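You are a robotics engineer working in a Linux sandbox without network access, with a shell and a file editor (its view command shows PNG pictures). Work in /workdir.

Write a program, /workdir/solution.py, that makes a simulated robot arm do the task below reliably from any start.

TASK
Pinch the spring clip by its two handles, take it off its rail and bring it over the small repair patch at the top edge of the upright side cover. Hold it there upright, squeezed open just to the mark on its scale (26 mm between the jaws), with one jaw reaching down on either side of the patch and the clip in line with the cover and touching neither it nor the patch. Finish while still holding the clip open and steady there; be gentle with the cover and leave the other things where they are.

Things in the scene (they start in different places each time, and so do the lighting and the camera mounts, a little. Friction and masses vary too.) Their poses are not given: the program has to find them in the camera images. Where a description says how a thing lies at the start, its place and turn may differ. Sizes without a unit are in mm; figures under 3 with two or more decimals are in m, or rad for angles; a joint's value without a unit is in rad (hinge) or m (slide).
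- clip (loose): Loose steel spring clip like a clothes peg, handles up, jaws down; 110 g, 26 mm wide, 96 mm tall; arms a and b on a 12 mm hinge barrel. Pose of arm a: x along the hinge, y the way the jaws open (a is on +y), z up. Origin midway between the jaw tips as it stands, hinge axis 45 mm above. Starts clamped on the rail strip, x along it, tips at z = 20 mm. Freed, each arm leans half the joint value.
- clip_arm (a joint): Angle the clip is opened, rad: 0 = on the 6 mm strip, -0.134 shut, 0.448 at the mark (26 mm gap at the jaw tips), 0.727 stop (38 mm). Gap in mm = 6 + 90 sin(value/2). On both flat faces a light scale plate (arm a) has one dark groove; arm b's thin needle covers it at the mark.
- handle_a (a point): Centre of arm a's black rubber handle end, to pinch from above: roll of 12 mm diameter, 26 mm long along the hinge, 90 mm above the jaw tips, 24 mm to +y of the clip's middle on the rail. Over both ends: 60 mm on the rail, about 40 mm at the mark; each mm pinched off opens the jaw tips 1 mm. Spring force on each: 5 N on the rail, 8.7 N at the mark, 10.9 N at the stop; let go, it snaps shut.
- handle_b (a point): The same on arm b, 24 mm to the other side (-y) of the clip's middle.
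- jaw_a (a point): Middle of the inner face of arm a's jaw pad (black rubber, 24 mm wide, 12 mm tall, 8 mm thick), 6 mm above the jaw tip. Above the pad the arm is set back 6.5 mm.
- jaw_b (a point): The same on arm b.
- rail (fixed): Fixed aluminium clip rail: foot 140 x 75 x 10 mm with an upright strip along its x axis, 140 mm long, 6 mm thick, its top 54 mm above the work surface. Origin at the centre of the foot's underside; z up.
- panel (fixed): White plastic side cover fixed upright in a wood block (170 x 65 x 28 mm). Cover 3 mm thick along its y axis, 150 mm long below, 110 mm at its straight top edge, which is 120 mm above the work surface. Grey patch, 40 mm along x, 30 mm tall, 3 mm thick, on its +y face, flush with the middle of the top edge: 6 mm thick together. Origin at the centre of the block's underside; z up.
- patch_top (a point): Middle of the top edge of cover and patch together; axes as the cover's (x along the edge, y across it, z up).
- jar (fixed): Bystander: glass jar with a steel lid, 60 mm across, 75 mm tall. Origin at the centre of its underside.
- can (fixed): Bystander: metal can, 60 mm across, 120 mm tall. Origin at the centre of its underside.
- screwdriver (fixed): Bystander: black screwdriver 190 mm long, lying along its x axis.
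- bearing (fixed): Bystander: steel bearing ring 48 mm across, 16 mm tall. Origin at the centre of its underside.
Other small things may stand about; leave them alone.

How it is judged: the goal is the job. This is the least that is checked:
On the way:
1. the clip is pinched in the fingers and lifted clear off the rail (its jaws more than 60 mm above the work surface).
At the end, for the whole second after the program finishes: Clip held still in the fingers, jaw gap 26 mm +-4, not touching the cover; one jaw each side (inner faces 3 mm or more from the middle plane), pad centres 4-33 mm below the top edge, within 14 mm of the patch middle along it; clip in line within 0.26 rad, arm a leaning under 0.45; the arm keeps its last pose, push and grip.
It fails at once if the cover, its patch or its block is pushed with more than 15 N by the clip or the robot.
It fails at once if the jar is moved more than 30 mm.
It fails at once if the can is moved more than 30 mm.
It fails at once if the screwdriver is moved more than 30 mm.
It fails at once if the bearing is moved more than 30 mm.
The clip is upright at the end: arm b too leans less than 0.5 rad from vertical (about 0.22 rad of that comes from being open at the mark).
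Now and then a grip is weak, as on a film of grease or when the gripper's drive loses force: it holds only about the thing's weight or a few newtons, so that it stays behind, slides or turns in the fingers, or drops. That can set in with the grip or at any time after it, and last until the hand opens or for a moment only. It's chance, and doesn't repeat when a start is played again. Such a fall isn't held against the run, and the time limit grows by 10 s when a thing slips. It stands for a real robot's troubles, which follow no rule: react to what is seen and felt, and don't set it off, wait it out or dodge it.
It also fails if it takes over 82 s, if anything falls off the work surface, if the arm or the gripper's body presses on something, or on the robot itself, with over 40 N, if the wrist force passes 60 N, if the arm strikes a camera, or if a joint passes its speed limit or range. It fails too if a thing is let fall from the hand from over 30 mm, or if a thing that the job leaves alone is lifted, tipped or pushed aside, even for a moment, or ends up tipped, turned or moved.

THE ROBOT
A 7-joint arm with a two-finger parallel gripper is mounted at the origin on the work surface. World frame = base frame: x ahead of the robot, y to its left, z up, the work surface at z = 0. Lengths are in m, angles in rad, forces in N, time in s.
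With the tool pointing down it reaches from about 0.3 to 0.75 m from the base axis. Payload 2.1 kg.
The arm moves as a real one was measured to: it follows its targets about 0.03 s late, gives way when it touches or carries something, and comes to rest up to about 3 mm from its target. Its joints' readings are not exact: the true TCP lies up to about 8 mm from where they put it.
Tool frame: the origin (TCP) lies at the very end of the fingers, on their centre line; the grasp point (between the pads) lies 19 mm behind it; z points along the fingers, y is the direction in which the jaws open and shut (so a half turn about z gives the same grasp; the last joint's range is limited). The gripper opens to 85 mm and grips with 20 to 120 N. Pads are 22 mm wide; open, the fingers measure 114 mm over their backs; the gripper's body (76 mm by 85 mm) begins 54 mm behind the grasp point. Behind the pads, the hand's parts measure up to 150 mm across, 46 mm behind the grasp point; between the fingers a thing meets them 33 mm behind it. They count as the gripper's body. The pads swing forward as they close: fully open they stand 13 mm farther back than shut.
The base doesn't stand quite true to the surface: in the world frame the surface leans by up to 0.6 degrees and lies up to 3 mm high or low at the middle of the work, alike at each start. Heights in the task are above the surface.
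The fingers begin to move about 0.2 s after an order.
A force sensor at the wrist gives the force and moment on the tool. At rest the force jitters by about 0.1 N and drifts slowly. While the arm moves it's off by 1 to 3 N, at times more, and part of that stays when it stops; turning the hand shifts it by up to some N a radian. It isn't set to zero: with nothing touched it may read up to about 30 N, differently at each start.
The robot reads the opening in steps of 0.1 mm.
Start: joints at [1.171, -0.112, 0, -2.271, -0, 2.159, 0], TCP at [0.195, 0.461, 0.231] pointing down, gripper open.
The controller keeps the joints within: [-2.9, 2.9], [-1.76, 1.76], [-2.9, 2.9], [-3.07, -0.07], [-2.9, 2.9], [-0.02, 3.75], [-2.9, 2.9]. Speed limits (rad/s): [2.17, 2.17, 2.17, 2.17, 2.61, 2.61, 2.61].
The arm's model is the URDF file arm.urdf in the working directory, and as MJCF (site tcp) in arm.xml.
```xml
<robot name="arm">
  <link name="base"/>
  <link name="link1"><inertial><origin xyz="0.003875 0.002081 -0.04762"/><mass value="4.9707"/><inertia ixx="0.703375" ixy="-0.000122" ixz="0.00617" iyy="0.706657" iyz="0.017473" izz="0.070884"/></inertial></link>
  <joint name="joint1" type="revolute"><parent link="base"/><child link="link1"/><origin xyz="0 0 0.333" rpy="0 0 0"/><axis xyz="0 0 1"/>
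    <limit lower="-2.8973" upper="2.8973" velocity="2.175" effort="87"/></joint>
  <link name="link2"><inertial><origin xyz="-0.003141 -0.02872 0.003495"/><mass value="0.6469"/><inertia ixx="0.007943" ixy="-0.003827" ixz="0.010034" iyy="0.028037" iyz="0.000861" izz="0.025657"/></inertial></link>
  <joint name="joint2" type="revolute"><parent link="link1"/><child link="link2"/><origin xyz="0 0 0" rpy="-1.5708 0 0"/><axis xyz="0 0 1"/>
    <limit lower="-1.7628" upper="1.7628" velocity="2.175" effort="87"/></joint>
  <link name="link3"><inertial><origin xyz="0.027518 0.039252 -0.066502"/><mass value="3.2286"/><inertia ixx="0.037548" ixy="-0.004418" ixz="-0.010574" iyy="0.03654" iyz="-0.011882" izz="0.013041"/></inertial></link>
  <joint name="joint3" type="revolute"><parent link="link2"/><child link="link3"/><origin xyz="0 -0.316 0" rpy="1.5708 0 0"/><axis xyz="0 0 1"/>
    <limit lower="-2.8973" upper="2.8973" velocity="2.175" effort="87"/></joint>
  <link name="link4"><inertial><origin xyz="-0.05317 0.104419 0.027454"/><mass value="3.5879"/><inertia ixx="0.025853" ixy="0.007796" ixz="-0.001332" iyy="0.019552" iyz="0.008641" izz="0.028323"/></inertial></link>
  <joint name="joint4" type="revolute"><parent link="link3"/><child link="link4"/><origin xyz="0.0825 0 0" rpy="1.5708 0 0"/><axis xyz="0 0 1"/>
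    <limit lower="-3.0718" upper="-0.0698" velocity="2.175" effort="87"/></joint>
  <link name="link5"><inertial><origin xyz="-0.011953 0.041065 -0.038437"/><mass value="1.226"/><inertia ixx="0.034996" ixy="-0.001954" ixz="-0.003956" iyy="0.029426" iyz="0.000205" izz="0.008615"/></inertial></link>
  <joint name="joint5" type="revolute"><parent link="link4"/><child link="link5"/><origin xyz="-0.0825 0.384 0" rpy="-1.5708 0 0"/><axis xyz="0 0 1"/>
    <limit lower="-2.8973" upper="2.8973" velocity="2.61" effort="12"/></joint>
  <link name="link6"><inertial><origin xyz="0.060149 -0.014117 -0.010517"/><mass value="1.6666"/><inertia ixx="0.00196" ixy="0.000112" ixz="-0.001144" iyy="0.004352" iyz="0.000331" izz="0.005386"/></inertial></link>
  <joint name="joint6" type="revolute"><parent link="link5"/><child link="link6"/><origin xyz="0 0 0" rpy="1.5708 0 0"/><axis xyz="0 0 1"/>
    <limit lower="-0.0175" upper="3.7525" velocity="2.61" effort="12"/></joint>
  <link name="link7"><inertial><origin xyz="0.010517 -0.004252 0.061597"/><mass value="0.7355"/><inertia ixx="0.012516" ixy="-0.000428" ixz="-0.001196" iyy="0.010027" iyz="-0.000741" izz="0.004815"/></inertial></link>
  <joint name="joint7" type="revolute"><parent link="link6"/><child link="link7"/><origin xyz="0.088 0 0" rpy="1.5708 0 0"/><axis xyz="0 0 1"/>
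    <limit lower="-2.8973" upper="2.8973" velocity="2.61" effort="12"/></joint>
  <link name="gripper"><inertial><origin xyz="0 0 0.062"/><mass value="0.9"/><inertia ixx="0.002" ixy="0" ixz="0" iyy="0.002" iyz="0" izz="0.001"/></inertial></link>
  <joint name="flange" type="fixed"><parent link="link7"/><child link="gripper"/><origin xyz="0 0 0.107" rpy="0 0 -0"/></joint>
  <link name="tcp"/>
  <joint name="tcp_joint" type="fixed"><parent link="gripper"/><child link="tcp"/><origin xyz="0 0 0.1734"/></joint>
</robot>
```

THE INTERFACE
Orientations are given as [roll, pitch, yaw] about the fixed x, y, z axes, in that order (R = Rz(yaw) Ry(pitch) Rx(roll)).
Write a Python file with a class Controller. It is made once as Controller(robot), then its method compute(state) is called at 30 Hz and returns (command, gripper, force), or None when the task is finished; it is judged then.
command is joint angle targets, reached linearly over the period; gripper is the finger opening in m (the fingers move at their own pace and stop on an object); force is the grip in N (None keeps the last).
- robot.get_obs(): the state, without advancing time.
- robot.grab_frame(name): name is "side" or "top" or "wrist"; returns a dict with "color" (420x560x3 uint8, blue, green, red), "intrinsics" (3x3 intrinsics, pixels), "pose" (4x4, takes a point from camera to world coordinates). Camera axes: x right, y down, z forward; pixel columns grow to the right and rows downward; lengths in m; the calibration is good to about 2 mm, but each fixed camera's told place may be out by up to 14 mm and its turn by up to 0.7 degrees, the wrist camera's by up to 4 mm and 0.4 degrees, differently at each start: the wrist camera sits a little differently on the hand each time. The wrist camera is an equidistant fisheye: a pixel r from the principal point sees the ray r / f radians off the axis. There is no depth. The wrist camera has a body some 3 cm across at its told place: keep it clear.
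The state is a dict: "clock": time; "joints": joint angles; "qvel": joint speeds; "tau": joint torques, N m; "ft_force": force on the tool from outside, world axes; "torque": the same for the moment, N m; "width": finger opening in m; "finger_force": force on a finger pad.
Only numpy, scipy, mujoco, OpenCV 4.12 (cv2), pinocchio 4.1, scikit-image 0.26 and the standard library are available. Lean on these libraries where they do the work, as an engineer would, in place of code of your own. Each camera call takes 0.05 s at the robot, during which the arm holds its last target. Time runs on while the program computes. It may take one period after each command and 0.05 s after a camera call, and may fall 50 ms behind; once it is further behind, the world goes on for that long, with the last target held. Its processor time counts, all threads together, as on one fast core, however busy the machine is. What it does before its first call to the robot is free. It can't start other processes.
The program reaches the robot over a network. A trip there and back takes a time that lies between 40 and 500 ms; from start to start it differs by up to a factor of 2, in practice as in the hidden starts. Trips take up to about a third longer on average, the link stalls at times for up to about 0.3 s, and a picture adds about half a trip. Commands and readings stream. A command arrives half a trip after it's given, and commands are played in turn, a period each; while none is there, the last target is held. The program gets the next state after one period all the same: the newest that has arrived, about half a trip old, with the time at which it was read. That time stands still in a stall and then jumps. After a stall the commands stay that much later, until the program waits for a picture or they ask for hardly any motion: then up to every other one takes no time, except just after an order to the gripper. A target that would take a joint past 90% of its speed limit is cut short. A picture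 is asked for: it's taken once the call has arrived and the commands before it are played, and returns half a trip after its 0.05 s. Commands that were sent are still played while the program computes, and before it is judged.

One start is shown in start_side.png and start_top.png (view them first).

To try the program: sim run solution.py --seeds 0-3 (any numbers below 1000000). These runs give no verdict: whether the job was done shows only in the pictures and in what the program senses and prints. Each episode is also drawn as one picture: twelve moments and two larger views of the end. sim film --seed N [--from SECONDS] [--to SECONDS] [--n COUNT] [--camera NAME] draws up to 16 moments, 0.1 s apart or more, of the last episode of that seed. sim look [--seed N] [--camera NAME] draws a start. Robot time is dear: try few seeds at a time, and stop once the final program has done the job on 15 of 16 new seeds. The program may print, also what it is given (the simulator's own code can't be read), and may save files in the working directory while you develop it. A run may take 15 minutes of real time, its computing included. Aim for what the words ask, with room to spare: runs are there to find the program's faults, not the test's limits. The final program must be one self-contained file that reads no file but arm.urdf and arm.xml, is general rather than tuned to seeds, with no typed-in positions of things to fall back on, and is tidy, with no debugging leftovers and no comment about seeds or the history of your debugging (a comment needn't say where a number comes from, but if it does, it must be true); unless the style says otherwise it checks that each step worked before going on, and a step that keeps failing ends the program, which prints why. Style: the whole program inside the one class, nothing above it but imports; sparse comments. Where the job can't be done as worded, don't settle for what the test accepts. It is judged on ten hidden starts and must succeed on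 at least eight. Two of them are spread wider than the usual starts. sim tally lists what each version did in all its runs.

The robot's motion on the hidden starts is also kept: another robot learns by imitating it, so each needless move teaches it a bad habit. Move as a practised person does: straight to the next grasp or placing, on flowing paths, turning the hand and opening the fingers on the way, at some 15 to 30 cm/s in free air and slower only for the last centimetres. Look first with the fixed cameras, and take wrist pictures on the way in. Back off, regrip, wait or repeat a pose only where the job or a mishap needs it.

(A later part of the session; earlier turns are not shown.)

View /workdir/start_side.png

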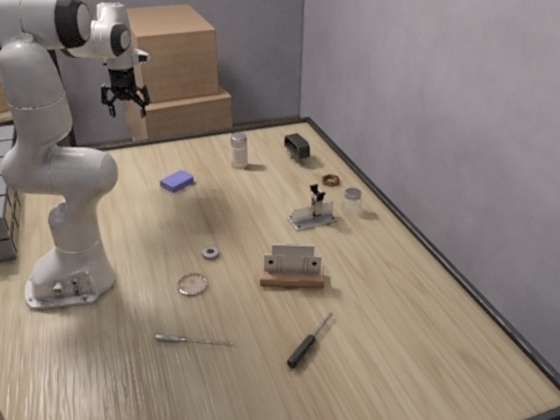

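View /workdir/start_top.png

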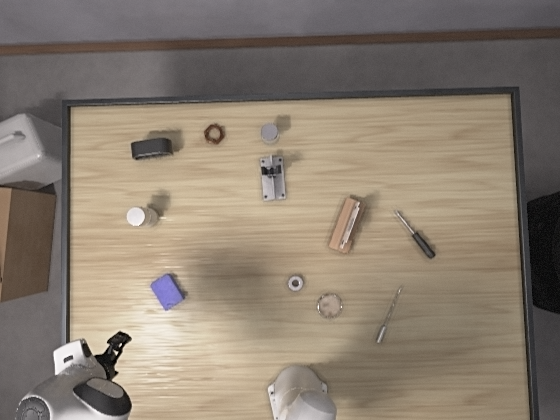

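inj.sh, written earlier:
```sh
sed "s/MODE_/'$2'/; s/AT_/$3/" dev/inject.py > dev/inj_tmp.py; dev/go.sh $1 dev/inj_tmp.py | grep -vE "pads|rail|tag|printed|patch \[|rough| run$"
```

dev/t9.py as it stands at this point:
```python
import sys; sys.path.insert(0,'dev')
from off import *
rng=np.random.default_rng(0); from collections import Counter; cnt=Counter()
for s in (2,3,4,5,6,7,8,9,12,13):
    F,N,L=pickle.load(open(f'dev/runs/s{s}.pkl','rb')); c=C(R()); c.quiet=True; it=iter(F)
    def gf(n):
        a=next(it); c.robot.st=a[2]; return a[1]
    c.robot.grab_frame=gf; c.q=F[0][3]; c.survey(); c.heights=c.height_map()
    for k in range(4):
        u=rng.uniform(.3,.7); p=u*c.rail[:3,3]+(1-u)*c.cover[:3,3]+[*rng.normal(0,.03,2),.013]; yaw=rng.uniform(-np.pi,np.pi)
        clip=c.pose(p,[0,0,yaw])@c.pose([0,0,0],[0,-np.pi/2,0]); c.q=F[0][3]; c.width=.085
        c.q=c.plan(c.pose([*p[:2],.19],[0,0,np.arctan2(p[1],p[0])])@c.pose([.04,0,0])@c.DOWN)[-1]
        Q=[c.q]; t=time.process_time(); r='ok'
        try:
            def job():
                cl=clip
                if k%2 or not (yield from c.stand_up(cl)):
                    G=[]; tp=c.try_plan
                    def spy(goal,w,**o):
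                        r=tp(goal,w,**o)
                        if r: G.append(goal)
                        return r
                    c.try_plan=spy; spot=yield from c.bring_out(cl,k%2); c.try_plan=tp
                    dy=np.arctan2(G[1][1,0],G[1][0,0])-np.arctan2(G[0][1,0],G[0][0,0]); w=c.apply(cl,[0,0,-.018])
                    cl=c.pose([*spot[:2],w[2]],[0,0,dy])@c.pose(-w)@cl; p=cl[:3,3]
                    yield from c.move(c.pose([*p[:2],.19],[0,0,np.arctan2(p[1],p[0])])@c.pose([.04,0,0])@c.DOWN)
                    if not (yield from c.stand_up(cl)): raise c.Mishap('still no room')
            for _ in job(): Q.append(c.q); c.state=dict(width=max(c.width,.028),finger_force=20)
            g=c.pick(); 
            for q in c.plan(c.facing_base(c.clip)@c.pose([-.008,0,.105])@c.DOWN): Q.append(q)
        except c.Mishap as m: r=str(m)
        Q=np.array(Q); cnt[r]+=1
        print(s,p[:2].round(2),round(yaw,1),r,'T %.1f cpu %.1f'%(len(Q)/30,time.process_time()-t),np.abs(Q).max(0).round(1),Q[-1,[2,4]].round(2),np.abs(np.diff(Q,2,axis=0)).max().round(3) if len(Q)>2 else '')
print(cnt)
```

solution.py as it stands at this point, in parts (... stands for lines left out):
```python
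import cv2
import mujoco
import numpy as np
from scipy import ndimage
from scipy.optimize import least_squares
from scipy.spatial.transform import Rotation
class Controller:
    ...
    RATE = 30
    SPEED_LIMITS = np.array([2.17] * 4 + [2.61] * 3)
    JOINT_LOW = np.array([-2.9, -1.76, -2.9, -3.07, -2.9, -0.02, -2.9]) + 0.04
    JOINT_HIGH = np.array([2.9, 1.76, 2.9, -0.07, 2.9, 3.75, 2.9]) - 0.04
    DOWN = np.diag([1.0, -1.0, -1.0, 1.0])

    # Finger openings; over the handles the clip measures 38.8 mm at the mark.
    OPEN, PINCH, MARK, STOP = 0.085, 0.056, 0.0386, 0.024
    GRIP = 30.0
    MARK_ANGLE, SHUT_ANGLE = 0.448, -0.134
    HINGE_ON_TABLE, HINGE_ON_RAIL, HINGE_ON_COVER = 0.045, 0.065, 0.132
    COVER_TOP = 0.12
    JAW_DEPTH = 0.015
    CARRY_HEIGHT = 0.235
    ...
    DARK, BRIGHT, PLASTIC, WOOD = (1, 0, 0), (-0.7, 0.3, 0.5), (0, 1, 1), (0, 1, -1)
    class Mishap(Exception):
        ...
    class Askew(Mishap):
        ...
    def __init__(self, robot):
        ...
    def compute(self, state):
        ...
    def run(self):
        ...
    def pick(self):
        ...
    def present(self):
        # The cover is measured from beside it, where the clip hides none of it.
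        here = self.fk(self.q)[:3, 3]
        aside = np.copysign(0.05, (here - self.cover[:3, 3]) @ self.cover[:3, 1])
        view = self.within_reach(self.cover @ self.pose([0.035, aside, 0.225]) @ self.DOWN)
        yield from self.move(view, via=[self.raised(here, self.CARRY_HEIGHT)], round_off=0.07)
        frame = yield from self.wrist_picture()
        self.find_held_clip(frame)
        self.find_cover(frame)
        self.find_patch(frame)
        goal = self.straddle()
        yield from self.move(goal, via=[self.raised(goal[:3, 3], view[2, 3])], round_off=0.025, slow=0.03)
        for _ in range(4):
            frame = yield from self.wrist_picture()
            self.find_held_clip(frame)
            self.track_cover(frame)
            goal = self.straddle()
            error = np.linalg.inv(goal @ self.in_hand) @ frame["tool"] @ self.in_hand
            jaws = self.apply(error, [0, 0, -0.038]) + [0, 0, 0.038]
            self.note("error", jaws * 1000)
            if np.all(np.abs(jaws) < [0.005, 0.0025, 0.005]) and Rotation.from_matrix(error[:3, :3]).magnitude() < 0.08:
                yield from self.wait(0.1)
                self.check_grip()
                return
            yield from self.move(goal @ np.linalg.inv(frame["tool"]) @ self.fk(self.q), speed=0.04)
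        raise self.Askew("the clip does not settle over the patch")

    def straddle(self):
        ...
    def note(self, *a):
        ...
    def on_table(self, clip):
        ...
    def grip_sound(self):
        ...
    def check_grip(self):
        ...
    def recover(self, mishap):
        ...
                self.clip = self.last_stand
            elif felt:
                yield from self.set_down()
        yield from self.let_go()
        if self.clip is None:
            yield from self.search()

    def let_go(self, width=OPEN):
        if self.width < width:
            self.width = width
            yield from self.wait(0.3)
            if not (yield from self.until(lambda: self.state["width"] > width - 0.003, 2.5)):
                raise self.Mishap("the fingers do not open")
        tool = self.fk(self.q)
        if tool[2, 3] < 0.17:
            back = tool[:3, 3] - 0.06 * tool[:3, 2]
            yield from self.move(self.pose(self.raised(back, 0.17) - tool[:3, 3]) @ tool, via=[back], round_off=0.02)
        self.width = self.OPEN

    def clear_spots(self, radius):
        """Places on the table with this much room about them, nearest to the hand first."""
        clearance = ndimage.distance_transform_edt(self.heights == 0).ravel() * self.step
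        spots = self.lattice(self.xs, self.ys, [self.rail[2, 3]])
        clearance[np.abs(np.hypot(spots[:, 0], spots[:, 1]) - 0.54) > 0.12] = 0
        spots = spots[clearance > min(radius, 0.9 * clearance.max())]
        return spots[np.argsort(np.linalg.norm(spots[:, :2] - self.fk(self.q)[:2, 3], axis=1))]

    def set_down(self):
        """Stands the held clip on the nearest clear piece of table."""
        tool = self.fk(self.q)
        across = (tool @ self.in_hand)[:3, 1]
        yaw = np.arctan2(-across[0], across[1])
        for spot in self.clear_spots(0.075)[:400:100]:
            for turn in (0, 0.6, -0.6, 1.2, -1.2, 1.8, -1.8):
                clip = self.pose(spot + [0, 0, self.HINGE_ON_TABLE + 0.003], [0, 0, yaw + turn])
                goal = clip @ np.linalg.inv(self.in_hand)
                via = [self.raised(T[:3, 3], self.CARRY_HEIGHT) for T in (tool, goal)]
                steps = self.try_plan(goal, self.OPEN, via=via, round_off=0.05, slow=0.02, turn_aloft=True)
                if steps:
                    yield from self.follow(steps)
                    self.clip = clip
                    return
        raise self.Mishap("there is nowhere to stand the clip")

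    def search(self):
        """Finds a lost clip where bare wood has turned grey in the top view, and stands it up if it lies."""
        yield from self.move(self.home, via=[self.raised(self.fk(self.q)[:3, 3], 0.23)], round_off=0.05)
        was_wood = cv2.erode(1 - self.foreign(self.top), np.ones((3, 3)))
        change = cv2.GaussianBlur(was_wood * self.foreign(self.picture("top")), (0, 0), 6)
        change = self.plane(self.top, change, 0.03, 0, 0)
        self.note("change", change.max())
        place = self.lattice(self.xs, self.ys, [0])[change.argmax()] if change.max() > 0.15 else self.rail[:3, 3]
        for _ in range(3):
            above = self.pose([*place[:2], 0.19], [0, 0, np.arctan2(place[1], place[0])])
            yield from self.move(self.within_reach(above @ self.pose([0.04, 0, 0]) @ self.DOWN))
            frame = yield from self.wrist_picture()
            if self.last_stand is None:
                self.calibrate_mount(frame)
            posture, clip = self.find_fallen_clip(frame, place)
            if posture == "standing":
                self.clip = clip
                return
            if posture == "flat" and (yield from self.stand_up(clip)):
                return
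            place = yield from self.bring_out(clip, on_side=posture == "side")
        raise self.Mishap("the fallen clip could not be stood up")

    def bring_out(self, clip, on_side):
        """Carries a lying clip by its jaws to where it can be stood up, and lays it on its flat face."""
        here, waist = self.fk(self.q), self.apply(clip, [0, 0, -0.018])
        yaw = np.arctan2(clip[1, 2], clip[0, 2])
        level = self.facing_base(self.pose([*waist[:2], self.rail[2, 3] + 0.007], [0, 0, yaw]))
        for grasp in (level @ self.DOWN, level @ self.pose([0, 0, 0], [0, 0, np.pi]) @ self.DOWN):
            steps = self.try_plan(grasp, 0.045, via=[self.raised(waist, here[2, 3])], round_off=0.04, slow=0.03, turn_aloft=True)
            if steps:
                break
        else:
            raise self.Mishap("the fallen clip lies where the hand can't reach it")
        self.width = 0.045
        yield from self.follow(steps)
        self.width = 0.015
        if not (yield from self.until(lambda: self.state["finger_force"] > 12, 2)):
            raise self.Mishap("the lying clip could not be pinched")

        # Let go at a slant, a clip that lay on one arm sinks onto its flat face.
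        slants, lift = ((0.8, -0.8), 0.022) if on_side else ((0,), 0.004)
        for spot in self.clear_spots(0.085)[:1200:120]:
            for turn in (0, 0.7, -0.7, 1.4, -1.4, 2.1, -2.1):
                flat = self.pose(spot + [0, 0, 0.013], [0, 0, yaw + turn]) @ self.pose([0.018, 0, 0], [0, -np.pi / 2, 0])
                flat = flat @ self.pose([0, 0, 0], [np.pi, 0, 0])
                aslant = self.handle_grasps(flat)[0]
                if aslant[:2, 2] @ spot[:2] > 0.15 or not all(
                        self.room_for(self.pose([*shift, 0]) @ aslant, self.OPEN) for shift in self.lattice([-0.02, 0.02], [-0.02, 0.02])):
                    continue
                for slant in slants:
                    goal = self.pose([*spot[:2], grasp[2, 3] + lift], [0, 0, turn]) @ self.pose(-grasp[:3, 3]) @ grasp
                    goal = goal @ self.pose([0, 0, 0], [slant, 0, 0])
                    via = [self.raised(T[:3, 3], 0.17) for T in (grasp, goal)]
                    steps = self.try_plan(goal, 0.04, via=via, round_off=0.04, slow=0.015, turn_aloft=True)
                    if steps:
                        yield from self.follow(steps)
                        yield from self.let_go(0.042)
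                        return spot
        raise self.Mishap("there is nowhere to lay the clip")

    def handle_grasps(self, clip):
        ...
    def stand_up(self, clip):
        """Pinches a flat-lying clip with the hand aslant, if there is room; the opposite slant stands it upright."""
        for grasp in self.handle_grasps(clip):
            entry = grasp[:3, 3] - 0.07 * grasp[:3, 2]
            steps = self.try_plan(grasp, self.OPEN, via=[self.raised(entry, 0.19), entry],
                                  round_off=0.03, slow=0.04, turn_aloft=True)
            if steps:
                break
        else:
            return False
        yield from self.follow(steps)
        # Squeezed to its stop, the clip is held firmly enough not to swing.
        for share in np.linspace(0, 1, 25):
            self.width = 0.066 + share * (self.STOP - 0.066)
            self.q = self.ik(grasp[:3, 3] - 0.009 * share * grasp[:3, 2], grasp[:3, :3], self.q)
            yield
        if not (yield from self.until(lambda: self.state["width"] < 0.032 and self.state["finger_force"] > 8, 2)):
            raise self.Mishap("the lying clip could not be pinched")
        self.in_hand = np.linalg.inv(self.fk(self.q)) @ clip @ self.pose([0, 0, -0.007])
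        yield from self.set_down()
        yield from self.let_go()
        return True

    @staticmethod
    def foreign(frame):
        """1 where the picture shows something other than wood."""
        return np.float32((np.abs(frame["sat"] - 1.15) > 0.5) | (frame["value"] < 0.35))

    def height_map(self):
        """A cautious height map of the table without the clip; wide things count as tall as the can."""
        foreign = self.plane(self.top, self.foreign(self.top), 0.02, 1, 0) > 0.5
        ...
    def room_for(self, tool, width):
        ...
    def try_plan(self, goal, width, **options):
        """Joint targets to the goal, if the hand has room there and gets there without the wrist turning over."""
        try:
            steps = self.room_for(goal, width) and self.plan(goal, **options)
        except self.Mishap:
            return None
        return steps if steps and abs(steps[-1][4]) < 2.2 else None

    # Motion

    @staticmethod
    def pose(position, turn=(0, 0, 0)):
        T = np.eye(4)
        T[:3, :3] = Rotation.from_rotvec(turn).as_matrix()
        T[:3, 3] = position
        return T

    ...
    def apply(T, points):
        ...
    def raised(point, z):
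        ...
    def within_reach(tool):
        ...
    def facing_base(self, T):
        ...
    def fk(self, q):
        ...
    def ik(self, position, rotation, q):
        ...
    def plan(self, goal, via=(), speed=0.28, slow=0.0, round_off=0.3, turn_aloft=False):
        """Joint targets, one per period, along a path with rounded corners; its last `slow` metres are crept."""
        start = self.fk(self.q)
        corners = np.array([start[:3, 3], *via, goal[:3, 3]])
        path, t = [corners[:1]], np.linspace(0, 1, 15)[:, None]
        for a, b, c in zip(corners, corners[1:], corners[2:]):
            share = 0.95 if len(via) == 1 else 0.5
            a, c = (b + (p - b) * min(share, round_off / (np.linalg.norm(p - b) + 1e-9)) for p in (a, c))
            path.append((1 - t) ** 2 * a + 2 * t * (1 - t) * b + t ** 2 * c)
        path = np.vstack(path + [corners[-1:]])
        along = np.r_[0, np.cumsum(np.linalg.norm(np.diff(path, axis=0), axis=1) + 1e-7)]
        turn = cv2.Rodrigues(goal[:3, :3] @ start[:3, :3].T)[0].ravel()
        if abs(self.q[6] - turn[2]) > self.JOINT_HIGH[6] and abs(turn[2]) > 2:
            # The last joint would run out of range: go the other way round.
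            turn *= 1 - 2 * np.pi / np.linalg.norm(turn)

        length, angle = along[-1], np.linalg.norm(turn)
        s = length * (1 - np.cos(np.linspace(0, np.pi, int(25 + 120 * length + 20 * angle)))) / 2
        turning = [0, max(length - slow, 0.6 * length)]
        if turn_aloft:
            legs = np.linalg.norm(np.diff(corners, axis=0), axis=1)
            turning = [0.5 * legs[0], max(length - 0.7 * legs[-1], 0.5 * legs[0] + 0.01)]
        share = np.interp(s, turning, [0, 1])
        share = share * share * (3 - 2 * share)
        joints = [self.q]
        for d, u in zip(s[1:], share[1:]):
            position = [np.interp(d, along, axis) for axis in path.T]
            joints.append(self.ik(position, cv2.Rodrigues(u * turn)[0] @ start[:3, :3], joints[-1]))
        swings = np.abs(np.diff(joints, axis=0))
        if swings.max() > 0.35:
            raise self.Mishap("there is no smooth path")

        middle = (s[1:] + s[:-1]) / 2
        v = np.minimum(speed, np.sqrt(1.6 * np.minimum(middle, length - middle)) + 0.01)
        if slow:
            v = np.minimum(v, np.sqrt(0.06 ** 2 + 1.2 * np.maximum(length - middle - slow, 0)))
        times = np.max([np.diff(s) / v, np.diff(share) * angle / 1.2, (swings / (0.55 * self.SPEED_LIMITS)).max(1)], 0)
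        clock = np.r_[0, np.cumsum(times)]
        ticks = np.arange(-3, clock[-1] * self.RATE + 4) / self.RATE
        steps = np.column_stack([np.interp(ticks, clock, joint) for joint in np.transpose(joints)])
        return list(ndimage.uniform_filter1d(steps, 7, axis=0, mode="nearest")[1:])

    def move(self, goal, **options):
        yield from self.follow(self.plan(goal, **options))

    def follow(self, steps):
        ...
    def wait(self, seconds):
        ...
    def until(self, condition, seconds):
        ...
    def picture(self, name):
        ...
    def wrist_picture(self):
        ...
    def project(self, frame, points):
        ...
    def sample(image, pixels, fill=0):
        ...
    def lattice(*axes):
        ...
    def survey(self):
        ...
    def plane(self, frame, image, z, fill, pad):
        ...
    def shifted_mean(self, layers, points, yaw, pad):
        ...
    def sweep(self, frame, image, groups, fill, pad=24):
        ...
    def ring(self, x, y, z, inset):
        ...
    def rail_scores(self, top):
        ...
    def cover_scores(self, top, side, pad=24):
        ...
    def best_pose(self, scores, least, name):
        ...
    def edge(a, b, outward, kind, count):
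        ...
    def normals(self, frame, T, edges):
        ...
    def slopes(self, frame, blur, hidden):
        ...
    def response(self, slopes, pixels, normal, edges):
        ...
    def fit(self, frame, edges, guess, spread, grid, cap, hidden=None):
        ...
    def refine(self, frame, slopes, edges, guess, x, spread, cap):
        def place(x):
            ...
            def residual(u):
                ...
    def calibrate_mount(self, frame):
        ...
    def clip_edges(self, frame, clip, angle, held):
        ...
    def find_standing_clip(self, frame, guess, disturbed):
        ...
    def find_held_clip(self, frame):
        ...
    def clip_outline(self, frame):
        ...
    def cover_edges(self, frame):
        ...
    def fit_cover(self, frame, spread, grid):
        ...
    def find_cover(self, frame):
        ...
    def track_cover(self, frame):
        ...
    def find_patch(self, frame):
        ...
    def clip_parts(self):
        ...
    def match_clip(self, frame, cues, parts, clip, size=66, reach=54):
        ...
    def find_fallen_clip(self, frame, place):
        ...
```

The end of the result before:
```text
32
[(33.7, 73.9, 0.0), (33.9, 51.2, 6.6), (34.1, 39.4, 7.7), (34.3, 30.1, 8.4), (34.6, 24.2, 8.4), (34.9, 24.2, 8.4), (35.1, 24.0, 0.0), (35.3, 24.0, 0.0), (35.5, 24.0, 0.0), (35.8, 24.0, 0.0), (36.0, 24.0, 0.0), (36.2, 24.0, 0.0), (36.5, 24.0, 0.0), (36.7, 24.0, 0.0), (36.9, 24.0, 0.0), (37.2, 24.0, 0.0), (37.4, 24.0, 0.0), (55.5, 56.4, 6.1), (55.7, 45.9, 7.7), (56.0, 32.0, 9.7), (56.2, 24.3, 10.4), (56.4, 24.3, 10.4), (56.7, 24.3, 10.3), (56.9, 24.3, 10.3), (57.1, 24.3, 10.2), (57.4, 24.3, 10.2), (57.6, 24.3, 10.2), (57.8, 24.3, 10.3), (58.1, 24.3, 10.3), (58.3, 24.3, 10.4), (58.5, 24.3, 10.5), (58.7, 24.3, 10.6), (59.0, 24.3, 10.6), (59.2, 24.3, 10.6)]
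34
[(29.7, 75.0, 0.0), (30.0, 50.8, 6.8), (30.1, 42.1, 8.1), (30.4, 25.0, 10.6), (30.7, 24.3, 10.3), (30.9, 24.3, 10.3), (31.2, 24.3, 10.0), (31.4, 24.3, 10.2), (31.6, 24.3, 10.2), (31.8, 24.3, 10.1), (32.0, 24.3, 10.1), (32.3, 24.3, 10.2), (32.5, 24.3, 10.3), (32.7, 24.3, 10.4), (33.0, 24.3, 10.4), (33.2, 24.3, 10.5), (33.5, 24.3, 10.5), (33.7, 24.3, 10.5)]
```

```bash
cd /workdir; python - <<'E'
s=open('solution.py').read()
s=s.replace("OPEN, PINCH, MARK, STOP = 0.085, 0.056, 0.0386, 0.024","OPEN, PINCH, MARK, TIGHT = 0.085, 0.056, 0.0386, 0.03")
a=s.index("        # Squeezed to its stop"); b=s.index("    @staticmethod\n    def foreign")
s=s[:a]+'''        # Squeezed past the mark, the spring presses hard enough to keep the clip from swinging.
        for share in np.linspace(0, 1, 25):
            self.width = 0.066 + share * (self.TIGHT - 0.066)
            self.q = self.ik(grasp[:3, 3] - 0.005 * share * grasp[:3, 2], grasp[:3, :3], self.q)
            yield
        if (yield from self.until(lambda: self.state["width"] < self.TIGHT + 0.002 and self.state["finger_force"] > 9, 1.6)):
            self.in_hand = np.linalg.inv(self.fk(self.q)) @ clip @ self.pose([0, 0, -0.007])
            yield from self.set_down()
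        yield from self.let_go()
        return True

'''+s[b:]
s=s.replace('''            if posture == "standing":
                self.clip = clip
                return
            if posture == "flat" and (yield from self.stand_up(clip)):
                return
            place = yield from self.bring_out(clip, on_side=posture == "side")
''','''            place = clip[:3, 3]
            if posture == "standing":
                self.clip = clip
            elif posture == "side" or not (yield from self.stand_up(clip)):
                place = yield from self.bring_out(clip, on_side=posture == "side")
            if self.clip is not None:
                return
''').replace("        for _ in range(3):\n            above","        for _ in range(4):\n            above")
s=s.replace("self.apply(clip, [0, 0, -0.018])","self.apply(clip, [0, 0, -0.002 if on_side else -0.018])")
s=s.replace("((0.8, -0.8), 0.022)","((1.0, -1.0), 0.019)").replace("self.let_go(0.042)","self.let_go(0.038)").replace("self.try_plan(goal, 0.04, via","self.try_plan(goal, 0.03, via")
s=s.replace('"""Carries a lying clip by its jaws to','"""Carries a lying clip by its middle to')
s=s.replace('''"""Pinches a flat-lying clip with the hand aslant, if there is room; the opposite slant stands it upright."""''','''"""Pinches a flat-lying clip from aslant, so that the opposite slant stands it up. False if there is no room."""''')
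open('solution.py','w').write(s)
E
python dev/t9.py | tail -1; bash dev/inj.sh 33,35,37 drop 34
```

```text
Counter({'ok': 28, 'a pose is out of reach': 5, "the fallen clip lies where the hand can't reach it": 4, 'still no room': 3})
seed 33: stopped at 82.00 s: out of time (82.0 s, 3.98 s of it while the program computed)
  peaks (forces smoothed over 0.04 s; joint_speed as a share of its limit): {'wrist_N': 5.2, 'joint_speed': 0.63}
    1.1 cover 1.180633
    4.1 clip 0.92 [11.7 -4.6 -1.3] [-0.    -0.01   0.039]
    INJECT 7.8917
    Mishap: the grip gave way
    13.5 change 0.4744344
    17.2 fallen [(1.1, 'standing'), (0.78, 'standing'), (0.8, 'flat'), (1.64, 'side')] [-1.    -0.     0.     0.662  0.    -0.257  0.966  0.012  0.     0.966  0.257  0.02 ]
    28.6 fallen [(0.91, 'standing'), (0.63, 'standing'), (1.43, 'flat'), (0.84, 'side')] [-0.    -0.09   0.996  0.687  0.    -0.996 -0.09  -0.015  1.     0.     0.     0.012]
    38.5 fallen [(0.88, 'standing'), (0.58, 'standing'), (1.34, 'flat'), (0.9, 'side')] [-0.     0.963  0.271  0.656 -0.    -0.271  0.963  0.025  1.     0.     0.     0.012]
    49.8 clip 0.36 [-42.8 -27.9  30.7] [ 0.    -0.024  0.025]
    Mishap: the clip is not where it was expected
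    54.0 change 0.5784759
    57.6 fallen [(0.86, 'standing'), (0.58, 'standing'), (1.34, 'flat'), (0.9, 'side')] [ 0.    -0.977 -0.213  0.645  0.     0.213 -0.977  0.014  1.     0.     0.     0.012]
    72.0 fallen [(0.84, 'standing'), (0.61, 'standing'), (1.41, 'flat'), (0.91, 'side')] [-0.     0.309  0.951  0.53  -0.    -0.951  0.309  0.016  1.     0.     0.     0.012]
seed 35: ran (37.9 s, 1.51 s of it while the program computed)
  peaks (forces smoothed over 0.04 s; joint_speed as a share of its limit): {'wrist_N': 4.79, 'joint_speed': 0.57}
    1.3 cover 0.9249028
    4.2 clip 0.95 [ 8.  -6.1 -3.4] [-0.    -0.012  0.012]
    INJECT 8.05
    Mishap: the grip gave way
    14.0 change 0.44668475
    18.1 fallen [(1.14, 'standing'), (0.7, 'standing'), (0.76, 'flat'), (1.58, 'side')] [ 0.965 -0.067  0.252  0.539  0.261  0.248 -0.933 -0.165  0.     0.966  0.257  0.018]
    28.4 fallen [(0.68, 'standing'), (0.59, 'standing'), (1.31, 'flat'), (0.86, 'side')] [-0.    -0.723  0.691  0.613  0.    -0.691 -0.723 -0.037  1.     0.     0.     0.01 ]
    Giving up: a pose is out of reach
    end 36.025 0.084985 0.0 cpu [0.6, 0.59, 0.12, 0.15, 0.23, 3.23, 0.28, 0.06, 3.24, 0.08]
seed 37: ran (20.34 s, 1.19 s of it while the program computed)
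  peaks (forces smoothed over 0.04 s; joint_speed as a share of its limit): {'wrist_N': 3.3, 'joint_speed': 0.54}
    1.1 cover 1.0925438
    4.1 clip 0.93 [ 1.9 -1.8 -3. ] [-0.001 -0.011  0.038]
    INJECT 7.8167
    Mishap: the grip gave way
    13.7 change 0.6360342
    17.9 fallen [(0.98, 'standing'), (0.79, 'standing'), (1.28, 'flat'), (1.08, 'side')] [-0.    -0.375  0.927  0.755  0.    -0.927 -0.375 -0.153  1.     0.     0.     0.01 ]
    Giving up: the fallen clip lies where the hand can't reach it
    end 17.2 0.084985 0.0 cpu [1.12, 0.6, 0.13, 0.19, 0.19, 3.53]
seed 33 drawn, picture: /workdir/pics/film_52_33.png
seed 35 drawn, picture: /workdir/pics/film_52_35.png
seed 37 drawn, picture: /workdir/pics/film_52_37.png
```

```bash
cd /workdir; python - <<'E'
s=open('solution.py').read()
s=s.replace("0.0386, 0.03\n","0.0386, 0.018\n")
s=s.replace("# Squeezed past the mark, the spring presses hard enough to keep the clip from swinging.","# Squeezed against its stop, the clip is held firmly enough not to swing.")
s=s.replace('self.state["width"] < self.TIGHT + 0.002 and self.state["finger_force"] > 9','self.state["width"] < 0.027 and self.state["finger_force"] > 12')
s=s.replace('''            back = tool[:3, 3] - 0.06 * tool[:3, 2]
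            yield from self.move(self.pose(self.raised(back, 0.17) - tool[:3, 3]) @ tool, via=[back], round_off=0.02)
''','''            back = tool[:3, 3] - 0.06 * tool[:3, 2]
            upright = Rotation.align_vectors([[0, 0, -1]], [tool[:3, 2]])[0].as_rotvec()
            goal = self.pose(self.raised(back, 0.19), upright) @ self.pose(-tool[:3, 3]) @ tool
            yield from self.move(goal, via=[back], round_off=0.02, turn_aloft=True)
''')
s=s.replace("return steps if steps and abs(steps[-1][4]) < 2.2 else None","return steps if steps and np.all(np.abs(steps[-1][[4, 6]]) < [2.0, 2.7]) else None")
s=s.replace("gets there without the wrist turning over.","the wrist ends well within its range.")
s=s.replace("turning = [0.5 * legs[0], max(length - 0.7 * legs[-1], 0.5 * legs[0] + 0.01)]","turning = [0.5 * legs[0], max(length - 0.7 * legs[-1] * bool(slow), 0.5 * legs[0] + 0.01)]")
open('solution.py','w').write(s)
E
sed -i 's/max(c.width,.028)/max(c.width,.024)/' dev/t9.py; python dev/t9.py | grep -v " ok "
```

```text
2 [0.6  0.02] 1.4 a pose is out of reach T 6.3 cpu 0.4 [1.3 0.7 0.9 2.4 1.2 2.6 2.2] [-0.87 -0.92] 0.006
3 [ 0.53 -0.07] 0.9 a pose is out of reach T 5.9 cpu 0.3 [0.8 0.7 0.4 2.3 0.7 2.7 2.2] [-0.43 -0.64] 0.006
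5 [ 0.47 -0.04] -2.2 the fallen clip lies where the hand can't reach it T 0.0 cpu 0.0 [0.1 0.  0.  2.3 0.  2.3 0. ] [-0. -0.] 
5 [ 0.44 -0.02] 0.5 the fallen clip lies where the hand can't reach it T 0.0 cpu 0.0 [0.  0.1 0.  2.4 0.  2.3 0. ] [-0. -0.] 
6 [0.62 0.11] 2.8 the fallen clip lies where the hand can't reach it T 0.0 cpu 0.0 [0.2 0.4 0.  1.6 0.  2.1 0. ] [-0. -0.] 
6 [0.56 0.05] 2.7 a pose is out of reach T 4.9 cpu 0.6 [0.4 1.3 0.  2.2 0.1 2.6 1.6] [0.   0.01] 0.007
7 [0.5  0.09] 3.0 still no room T 8.3 cpu 0.8 [1.5 1.1 1.1 2.4 1.6 3.1 1. ] [-0. -0.] 0.007
9 [0.58 0.03] 0.5 a pose is out of reach T 5.1 cpu 0.3 [0.4 1.1 0.  2.1 0.1 2.6 1.5] [0.03 0.04] 0.006
12 [ 0.53 -0.03] 2.9 still no room T 6.6 cpu 0.5 [1.  0.9 0.6 2.3 0.8 2.7 0.7] [-0. -0.] 0.007
12 [ 0.49 -0.03] -2.9 still no room T 6.9 cpu 0.6 [1.3 1.  0.9 2.4 1.  2.7 0.7] [-0. -0.] 0.007
13 [ 0.57 -0.08] -1.4 a pose is out of reach T 6.5 cpu 1.0 [0.8 1.4 0.1 2.1 0.4 2.6 1.4] [0.08 0.09] 0.007
13 [ 0.54 -0.15] -0.1 the fallen clip lies where the hand can't reach it T 0.0 cpu 0.0 [0.3 0.2 0.  2.  0.  2.2 0. ] [-0. -0.] 
Counter({'ok': 28, 'a pose is out of reach': 5, "the fallen clip lies where the hand can't reach it": 4, 'still no room': 3})
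```

```bash
cd /workdir; python - <<'E'
s=open('solution.py').read()
s=s.replace('''            upright = Rotation.align_vectors([[0, 0, -1]], [tool[:3, 2]])[0].as_rotvec()
            goal = self.pose(self.raised(back, 0.19), upright) @ self.pose(-tool[:3, 3]) @ tool
''','''            # The hand straightens up on the way, with its last joint about where it is.
            goal = self.pose(self.raised(back, 0.19), [0, 0, np.arctan2(back[1], back[0]) - self.q[6]]) @ self.DOWN
''')
s=s.replace("return steps if steps and np.all(np.abs(steps[-1][[4, 6]]) < [2.0, 2.7]) else None","return steps if steps and steps[-1][3] < -1.1 and np.all(np.abs(steps[-1][[4, 6]]) < [2.0, 2.7]) else None")
s=s.replace("the wrist ends well within its range.","elbow and wrist end well within their range.")
open('solution.py','w').write(s)
E
python dev/t9.py | grep -v " ok "; bash dev/inj.sh 33,35,38 drop 28
```

```text
5 [ 0.47 -0.04] -2.2 the fallen clip lies where the hand can't reach it T 0.0 cpu 0.0 [0.1 0.  0.  2.3 0.  2.3 0. ] [-0. -0.] 
5 [ 0.44 -0.02] 0.5 the fallen clip lies where the hand can't reach it T 0.0 cpu 0.0 [0.  0.1 0.  2.4 0.  2.3 0. ] [-0. -0.] 
6 [0.62 0.11] 2.8 the fallen clip lies where the hand can't reach it T 0.0 cpu 0.0 [0.2 0.4 0.  1.6 0.  2.1 0. ] [-0. -0.] 
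7 [0.53 0.08] 1.4 still no room T 9.8 cpu 1.1 [0.5 0.8 0.5 2.3 0.7 2.7 2.4] [-0. -0.] 0.006
7 [0.5  0.09] 3.0 still no room T 8.5 cpu 0.8 [1.6 1.1 1.1 2.4 1.6 3.1 1. ] [-0. -0.] 0.01
12 [ 0.53 -0.03] 2.9 still no room T 7.0 cpu 0.5 [1.  0.9 0.6 2.3 0.8 2.7 0.8] [-0. -0.] 0.007
12 [ 0.49 -0.03] -2.9 still no room T 7.2 cpu 0.6 [1.3 1.  0.9 2.4 1.  2.7 0.8] [-0. -0.] 0.007
13 [ 0.54 -0.15] -0.1 the fallen clip lies where the hand can't reach it T 0.0 cpu 0.0 [0.3 0.2 0.  2.  0.  2.2 0. ] [-0. -0.] 
Counter({'ok': 32, "the fallen clip lies where the hand can't reach it": 4, 'still no room': 4})
seed 33: stopped at 21.34 s: the arm or the gripper's body pressed on something with over 40 N (gripper body on clip_c4) (21.34 s, 1.17 s of it while the program computed)
  peaks (forces smoothed over 0.04 s; joint_speed as a share of its limit): {'wrist_N': 3.38, 'joint_speed': 0.48}
    1.1 cover 1.180633
    4.0 clip 0.92 [11.5 -4.4 -0.5] [-0.001 -0.012  0.039]
    INJECT 7.6583
    Mishap: the grip gave way
    13.4 change 0.43812403
    17.2 fallen [(1.15, 'standing'), (0.81, 'standing'), (0.82, 'flat'), (1.55, 'side')] [ 0.981 -0.05   0.186  0.65   0.193  0.252 -0.948 -0.043  0.     0.966  0.257  0.02 ]
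seed 35: ran (50.8 s, 2.16 s of it while the program computed)
  peaks (forces smoothed over 0.04 s; joint_speed as a share of its limit): {'wrist_N': 13.42, 'joint_speed': 0.61}
    1.3 cover 0.9249028
    4.2 clip 0.95 [ 8.  -6.1 -3.4] [-0.    -0.012  0.012]
    INJECT 7.8
    Mishap: the grip gave way
    13.6 change 0.5771991
    17.6 fallen [(0.89, 'standing'), (0.62, 'standing'), (1.3, 'flat'), (0.94, 'side')] [-0.    -0.733  0.68   0.539  0.    -0.68  -0.733 -0.113  1.     0.     0.     0.01 ]
    26.7 fallen [(0.9, 'standing'), (0.6, 'standing'), (1.37, 'flat'), (0.75, 'side')] [-0.    -0.14   0.99   0.544  0.    -0.99  -0.14  -0.102  1.     0.     0.     0.01 ]
    41.4 clip 0.98 [-3.2  0.3 -0.5] [-0.001 -0.023  0.016]
    46.3 held 0.92 [-3.7 -0.1 -1. ] [ 0.008 -0.012 -0.003]
    46.3 cover 0.88 [0.8 0.  2.3] [-0.006 -0.001 -0.003]
    48.8 held 0.86 [ 0.2  0.  -0.3] [0.001 0.    0.002]
    48.8 cover 0.83 [-1.5 -0.   0. ] [-0.004 -0.     0.002]
    48.8 error [ 2.736  0.33  -1.955]
    Done: the clip is held open at the mark astride the patch.
    end 49.0 0.038755 8.538863360881805 cpu [0.56, 0.56, 0.08, 0.15, 0.26, 3.56, 0.07, 0.06, 3.45, 0.18, 0.05, 0.06, 0.35, 0.63, 0.51]
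seed 38: ran (20.54 s, 1.02 s of it while the program computed)
  peaks (forces smoothed over 0.04 s; joint_speed as a share of its limit): {'wrist_N': 4.95, 'joint_speed': 0.46}
    1.1 cover 1.5796396
    5.2 clip 0.81 [-11.7 -11.8  -0.2] [-0.    -0.01   0.019]
    INJECT 8.7333
    Mishap: the grip gave way
    14.3 change 0.4359794
    18.2 fallen [(1.08, 'standing'), (0.68, 'standing'), (0.81, 'flat'), (1.43, 'side')] [-0.62  -0.202  0.758  0.698  0.785 -0.159  0.599  0.049  0.     0.966  0.257  0.021]
    Giving up: the fallen clip lies where the hand can't reach it
    end 17.3417 0.084985 0.0 cpu [0.63, 0.64, 0.13, 0.13, 0.18, 3.59]
seed 33 drawn, picture: /workdir/pics/film_55_33.png
seed 35 drawn, picture: /workdir/pics/film_55_35.png
seed 38 drawn, picture: /workdir/pics/film_55_38.png
```

```bash
cd /workdir; python - <<'E'
s=open('solution.py').read()
s=s.replace("-0.002 if on_side else -0.018","-0.012 if on_side else -0.018")
s=s.replace("self.rail[2, 3] + 0.007]","self.rail[2, 3] + (0.013 if on_side else 0.007)]")
s=s.replace("((1.0, -1.0), 0.019)","((1.0, -1.0), 0.013)")
open('solution.py','w').write(s)
E
bash dev/inj.sh 33,35,39 drop 32
```

```text
seed 33: ran (56.26 s, 3.14 s of it while the program computed)
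  peaks (forces smoothed over 0.04 s; joint_speed as a share of its limit): {'wrist_N': 5.42, 'joint_speed': 0.67}
    1.1 cover 1.180633
    4.1 clip 0.92 [11.7 -4.6 -1.4] [-0.    -0.011  0.038]
    INJECT 7.8333
    Mishap: the grip gave way
    13.4 change 0.41327196
    17.3 fallen [(1.17, 'standing'), (0.79, 'standing'), (0.81, 'flat'), (1.52, 'side')] [ 0.985 -0.045  0.167  0.66   0.173  0.253 -0.952 -0.051  0.     0.966  0.257  0.02 ]
    29.3 fallen [(1.32, 'standing'), (0.84, 'standing'), (0.78, 'flat'), (1.72, 'side')] [-0.513 -0.221  0.83   0.679  0.859 -0.132  0.495  0.06   0.     0.966  0.257  0.02 ]
    39.2 fallen [(0.84, 'standing'), (0.63, 'standing'), (1.38, 'flat'), (0.88, 'side')] [-0.     0.29   0.957  0.67  -0.    -0.957  0.29   0.067  1.     0.     0.     0.012]
    47.7 fallen [(0.84, 'standing'), (0.64, 'standing'), (1.39, 'flat'), (0.87, 'side')] [-0.     0.29   0.957  0.673 -0.    -0.957  0.29   0.065  1.     0.     0.     0.012]
    Giving up: the fallen clip could not be stood up
    end 54.525 0.037950000000000005 0.0 cpu [0.64, 0.71, 0.12, 0.14, 0.18, 3.13, 0.18, 0.12, 3.35, 0.13, 0.11, 3.75, 0.09, 0.06, 3.61, 0.08]
seed 35: ran (60.77 s, 3.22 s of it while the program computed)
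  peaks (forces smoothed over 0.04 s; joint_speed as a share of its limit): {'wrist_N': 4.01, 'joint_speed': 0.6}
    1.3 cover 0.9249028
    4.3 clip 0.94 [ 9.1 -5.  -2.9] [-0.    -0.012  0.011]
    INJECT 8.0917
    Mishap: the grip gave way
    14.0 change 0.45489454
    18.0 fallen [(1.13, 'standing'), (0.71, 'standing'), (0.75, 'flat'), (1.58, 'side')] [ 0.979 -0.052  0.196  0.537  0.203  0.252 -0.946 -0.152  0.     0.966  0.257  0.018]
    29.9 fallen [(1.16, 'standing'), (0.75, 'standing'), (0.73, 'flat'), (1.59, 'side')] [ 0.    -0.257  0.966  0.463  1.     0.    -0.    -0.115  0.     0.966  0.257  0.018]
    40.4 fallen [(1.16, 'standing'), (0.74, 'standing'), (0.74, 'flat'), (1.6, 'side')] [ 0.09  -0.256  0.962  0.466  0.996  0.023 -0.087 -0.117  0.     0.966  0.257  0.018]
    50.8 fallen [(1.17, 'standing'), (0.74, 'standing'), (0.76, 'flat'), (1.62, 'side')] [ 0.14  -0.255  0.957  0.47   0.99   0.036 -0.135 -0.106  0.     0.966  0.257  0.018]
    Giving up: the fallen clip could not be stood up
    end 58.9167 0.037950000000000005 0.0 cpu [0.75, 0.83, 0.12, 0.13, 0.17, 3.13, 0.17, 0.09, 3.39, 0.11, 0.09, 3.56, 0.13, 0.1, 3.4, 0.12, 0.09]
seed 39: ran (33.23 s, 1.7 s of it while the program computed)
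  peaks (forces smoothed over 0.04 s; joint_speed as a share of its limit): {'wrist_N': 7.63, 'joint_speed': 0.67}
    1.5 cover 1.2806742
    4.3 clip 0.93 [ 9.5  6.7 -2.2] [ 0.    -0.014  0.035]
    INJECT 8.1167
    Mishap: the grip gave way
    14.5 change 0.40474027
    18.4 fallen [(1.04, 'standing'), (0.88, 'standing'), (0.94, 'flat'), (1.37, 'side')] [ 0.999 -0.013  0.048  0.583  0.05   0.257 -0.965 -0.062  0.     0.966  0.257  0.019]
    31.0 fallen [(0.69, 'standing'), (0.45, 'standing'), (0.73, 'flat'), (0.61, 'side')] [-0.     0.96   0.28   0.655 -0.    -0.28   0.96   0.049  1.     0.     0.     0.011]
    Giving up: the clip is lost
    end 30.0833 0.048760000000000005 0.0 cpu [0.63, 0.72, 0.1, 0.15, 0.17, 2.98, 0.18, 0.11, 3.19]
seed 33 drawn, picture: /workdir/pics/film_58_33.png
seed 35 drawn, picture: /workdir/pics/film_58_35.png
seed 39 drawn, picture: /workdir/pics/film_58_39.png
```

```bash
cd /workdir; python - <<'E'
s=open('solution.py').read()
s=s.replace('''            elif posture == "side" or not (yield from self.stand_up(clip)):
                place = yield from self.bring_out(clip, on_side=posture == "side")
''','''            elif not (yield from self.stand_up(clip, posture)):
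                place = yield from self.bring_out(clip, posture)
''')
a=s.index("    def bring_out("); b=s.index("    @staticmethod\n    def foreign")
s=s[:a]+'''    def bring_out(self, clip, posture):
        """Carries a hemmed-in lying clip by its waist to where it can be stood up; returns that place."""
        here, waist = self.fk(self.q), self.apply(clip, [0, 0, -0.018]) * [1, 1, 0]
        level = self.pose(waist + [0, 0, self.rail[2, 3] + 0.007], [0, 0, np.arctan2(clip[1, 2], clip[0, 2])])
        for flip in (0, np.pi):
            grasp = self.facing_base(level) @ self.pose([0, 0, 0], [0, 0, flip]) @ self.DOWN
            steps = self.try_plan(grasp, 0.045, via=[self.raised(waist, here[2, 3])], round_off=0.04, slow=0.03)
            if steps:
                break
        else:
            raise self.Mishap("the fallen clip lies where the hand can't reach it")
        self.width = 0.045
        yield from self.follow(steps)
        self.width = self.TIGHT
        if not (yield from self.until(lambda: self.state["finger_force"] > 12, 2)):
            raise self.Mishap("the lying clip could not be pinched")

        for spot in self.clear_spots(0.085)[:1200:80]:
            for turn in (0, 0.6, -0.6, 1.2, -1.2, 1.8, -1.8, 2.4, -2.4):
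                carry = self.pose([*spot[:2], 0.004], [0, 0, turn]) @ self.pose(-waist)
                regrasp = self.handle_grasps(carry @ clip, posture)[0]
                margins = [self.pose(shift) @ regrasp for shift in self.lattice([-0.02, 0.02], [-0.02, 0.02], [0])]
                if abs(regrasp[:2, 2] @ spot[:2]) < 0.17 and all(self.room_for(T, self.OPEN) for T in margins):
                    via = [self.raised(p, 0.17) for p in (waist, spot)]
                    steps = self.try_plan(carry @ grasp, self.OPEN, via=via, round_off=0.04, slow=0.015)
                    if steps:
                        yield from self.follow(steps)
                        yield from self.let_go()
                        return spot
        raise self.Mishap("there is nowhere to lay the clip")

    def handle_grasps(self, clip, posture):
        """Slanted tool poses for a lying clip, the best first: on both handles if flat, else on the upper one."""
        grasps = []
        for slant in (0.75, 1.0):
            if posture == "flat":
                grasp = clip @ self.pose([0.012, 0, 0.046], [0, slant, 0]) @ self.DOWN
            else:
                grasp = clip @ self.pose([0, 0.025, 0.037], [-slant, 0, 0]) @ self.pose([0, 0, 0], [0, 0, np.pi / 2]) @ self.DOWN
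            flips = (0, np.pi) if np.cross(grasp[:3, 3], grasp[:3, 1])[2] < 0 else (np.pi, 0)
            grasps += [grasp @ self.pose([0, 0, 0.012], [0, 0, flip]) for flip in flips]
        return grasps

    def stand_up(self, clip, posture):
        """Pinches a lying clip from aslant, so that the opposite slant stands it up. False if there is no room."""
        # Squeezed against its stop, a flat clip grows longer but is held firmly enough not to swing.
        opening, growth = (self.OPEN, 0.007) if posture == "flat" else (0.055, 0)
        for grasp in self.handle_grasps(clip, posture):
            entry = grasp[:3, 3] - 0.07 * grasp[:3, 2]
            steps = self.try_plan(grasp, opening, via=[self.raised(entry, 0.19), entry], round_off=0.03, slow=0.04)
            if steps:
                break
        else:
            return False
        self.width = opening
        yield from self.follow(steps)
        for share in np.linspace(0, 1, 25):
            self.width = self.TIGHT + (1 - share) * (opening - 0.019 - self.TIGHT)
            self.q = self.ik(grasp[:3, 3] - 0.7 * growth * share * grasp[:3, 2], grasp[:3, :3], self.q)
            yield
        if (yield from self.until(lambda: self.state["width"] < 0.035 and self.state["finger_force"] > 12, 1.6)):
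            self.in_hand = np.linalg.inv(self.fk(self.q)) @ clip @ self.pose([0, 0, -growth])
            yield from self.set_down()
        yield from self.let_go()
        return True

'''+s[b:]
s=s.replace('''    def let_go(self, width=OPEN):
        if self.width < width:
            self.width = width
''','''    def let_go(self):
        if self.width < self.OPEN:
            self.width = self.OPEN
''').replace('self.state["width"] > width - 0.003, 2.5','self.state["width"] > 0.08, 2.5').replace('''round_off=0.02, turn_aloft=True)
        self.width = self.OPEN
''','''round_off=0.02, turn_aloft=True)
''')
s=s.replace("self.plan(goal, **options)\n        except","self.plan(goal, turn_aloft=True, **options)\n        except").replace("round_off=0.05, slow=0.02, turn_aloft=True)","round_off=0.05, slow=0.02)")
s=s.replace("- 0.54) > 0.12]","- 0.53) > 0.1]")
open('solution.py','w').write(s)
s=open('dev/t9.py').read()
a=s.index("            def job():"); b=s.index("            for _ in job()")
s=s[:a]+'''            def job():
                po='side' if k%2 else 'flat'; cl=clip if po=='flat' else c.pose([*p[:2],.021],[0,0,yaw])@c.pose([0,0,0],[np.pi/2-.26,0,0])
                if not (yield from c.stand_up(cl,po)):
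                    G=[]; tp=c.try_plan
                    def spy(goal,w,**o):
                        r=tp(goal,w,**o)
                        if r: G.append(goal)
                        return r
                    c.try_plan=spy; spot=yield from c.bring_out(cl,po); c.try_plan=tp
                    cl=c.pose([0,0,-.004])@G[1]@np.linalg.inv(G[0])@cl; P=cl[:3,3]
                    yield from c.move(c.pose([*P[:2],.19],[0,0,np.arctan2(P[1],P[0])])@c.pose([.04,0,0])@c.DOWN)
                    if not (yield from c.stand_up(cl,po)): raise c.Mishap('still no room')
'''+s[b:]
open('dev/t9.py','w').write(s)
E
python dev/t9.py | grep -v " ok "; bash dev/inj.sh 33,35,39 drop 32
```

```text
6 [0.62 0.11] 2.8 the fallen clip lies where the hand can't reach it T 0.0 cpu 0.0 [0.2 0.4 0.  1.6 0.  2.1 0. ] [-0. -0.] 
Counter({'ok': 39, "the fallen clip lies where the hand can't reach it": 1})
seed 33: ran (49.71 s, 2.07 s of it while the program computed)
  peaks (forces smoothed over 0.04 s; joint_speed as a share of its limit): {'wrist_N': 8.25, 'joint_speed': 0.51}
    1.1 cover 1.180633
    4.0 clip 0.92 [11.2 -3.8 -0.3] [-0.001 -0.012  0.039]
    INJECT 7.6
    Mishap: the grip gave way
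    13.3 change 0.456981
    17.2 fallen [(1.13, 'standing'), (0.78, 'standing'), (0.84, 'flat'), (1.5, 'side')] [ 0.981 -0.05   0.186  0.657  0.193  0.252 -0.948 -0.046  0.     0.966  0.257  0.021]
    28.0 fallen [(1.19, 'standing'), (0.78, 'standing'), (0.85, 'flat'), (1.65, 'side')] [ 0.963 -0.07   0.262  0.623  0.271  0.247 -0.93   0.055  0.     0.966  0.257  0.021]
    40.9 clip 0.97 [-2.3  0.6 -2. ] [-0.001 -0.024 -0.012]
    45.6 held 0.94 [-3.  -0.1 -2. ] [-0.005 -0.015 -0.004]
    45.6 cover 0.92 [ 0.2 -0.2 -0.7] [-0.    -0.002 -0.   ]
    47.8 held 0.91 [ 0.2 -0.  -0.2] [ 0.001  0.    -0.001]
    47.8 cover 0.84 [-0.2 -0.2  0. ] [-0.003 -0.     0.002]
    47.8 error [-0.503  0.887 -0.729]
    Done: the clip is held open at the mark astride the patch.
    end 48.0083 0.038755 8.514767289161682 cpu [0.51, 0.61, 0.09, 0.14, 0.2, 3.36, 0.11, 0.05, 0.06, 3.38, 0.12, 0.07, 0.08, 0.83, 0.06, 0.79, 0.47]
seed 35: ran (54.61 s, 2.16 s of it while the program computed)
  peaks (forces smoothed over 0.04 s; joint_speed as a share of its limit): {'wrist_N': 9.19, 'joint_speed': 0.56}
    1.3 cover 0.9249028
    4.2 clip 0.94 [ 7.9 -6.2 -3.3] [-0.    -0.012  0.013]
    INJECT 8.0
    Mishap: the grip gave way
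    13.9 change 0.4392563
    17.9 fallen [(1.14, 'standing'), (0.68, 'standing'), (0.75, 'flat'), (1.58, 'side')] [ 0.934 -0.092  0.344  0.534  0.356  0.24  -0.903 -0.151  0.     0.966  0.257  0.018]
    30.0 fallen [(1.15, 'standing'), (0.77, 'standing'), (0.79, 'flat'), (1.61, 'side')] [-0.927 -0.096  0.362  0.534  0.375 -0.238  0.896 -0.122  0.     0.966  0.257  0.018]
    44.7 clip 0.98 [-5.4 -1.9 -0.7] [ 0.001 -0.021  0.016]
    50.1 held 0.93 [-2.7  0.1 -1.5] [ 0.02  -0.014  0.005]
    50.1 cover 0.86 [0.8 0.  2.4] [-0.006 -0.001 -0.003]
    52.6 held 0.83 [-0.4 -0.   0.5] [ 0.001 -0.004  0.004]
    52.6 cover 0.74 [-1.5 -0.4 -0. ] [-0.005 -0.    -0.002]
    52.6 error [ 2.511  0.39  -0.998]
    Done: the clip is held open at the mark astride the patch.
    end 52.7917 0.038755 8.530849367380142 cpu [0.53, 0.61, 0.13, 0.16, 0.13, 3.39, 0.14, 0.06, 3.44, 0.13, 0.09, 0.07, 0.81, 0.09, 0.81, 0.59]
seed 39: ran (44.65 s, 1.82 s of it while the program computed)
  peaks (forces smoothed over 0.04 s; joint_speed as a share of its limit): {'wrist_N': 7.81, 'joint_speed': 0.57}
    1.5 cover 1.2806742
    4.3 clip 0.93 [ 9.4  6.7 -2.1] [ 0.001 -0.014  0.036]
    INJECT 8.0917
    Mishap: the grip gave way
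    14.5 change 0.50066376
    18.4 fallen [(1.12, 'standing'), (0.91, 'standing'), (1.01, 'flat'), (1.22, 'side')] [-0.945 -0.084  0.317  0.559  0.328 -0.243  0.913 -0.113  0.     0.966  0.257  0.019]
    34.1 clip 0.26 [-41.6 -12.1 -15.9] [ 0.   -0.   -0.04]
    Mishap: the clip is not where it was expected
    38.6 change 0.6563034
    42.4 fallen [(0.87, 'standing'), (0.65, 'standing'), (1.37, 'flat'), (0.86, 'side')] [ 0.     0.173 -0.985  0.578 -0.     0.985  0.173 -0.052  1.     0.     0.     0.011]
    Giving up: the fallen clip lies where the hand can't reach it
    end 41.5 0.084985 0.0 cpu [0.6, 0.6, 0.11, 0.16, 0.2, 3.42, 0.35, 0.1, 0.09, 0.77, 0.14, 0.2, 3.32]
seed 33 drawn, picture: /workdir/pics/film_61_33.png
seed 35 drawn, picture: /workdir/pics/film_61_35.png
seed 39 drawn, picture: /workdir/pics/film_61_39.png
```

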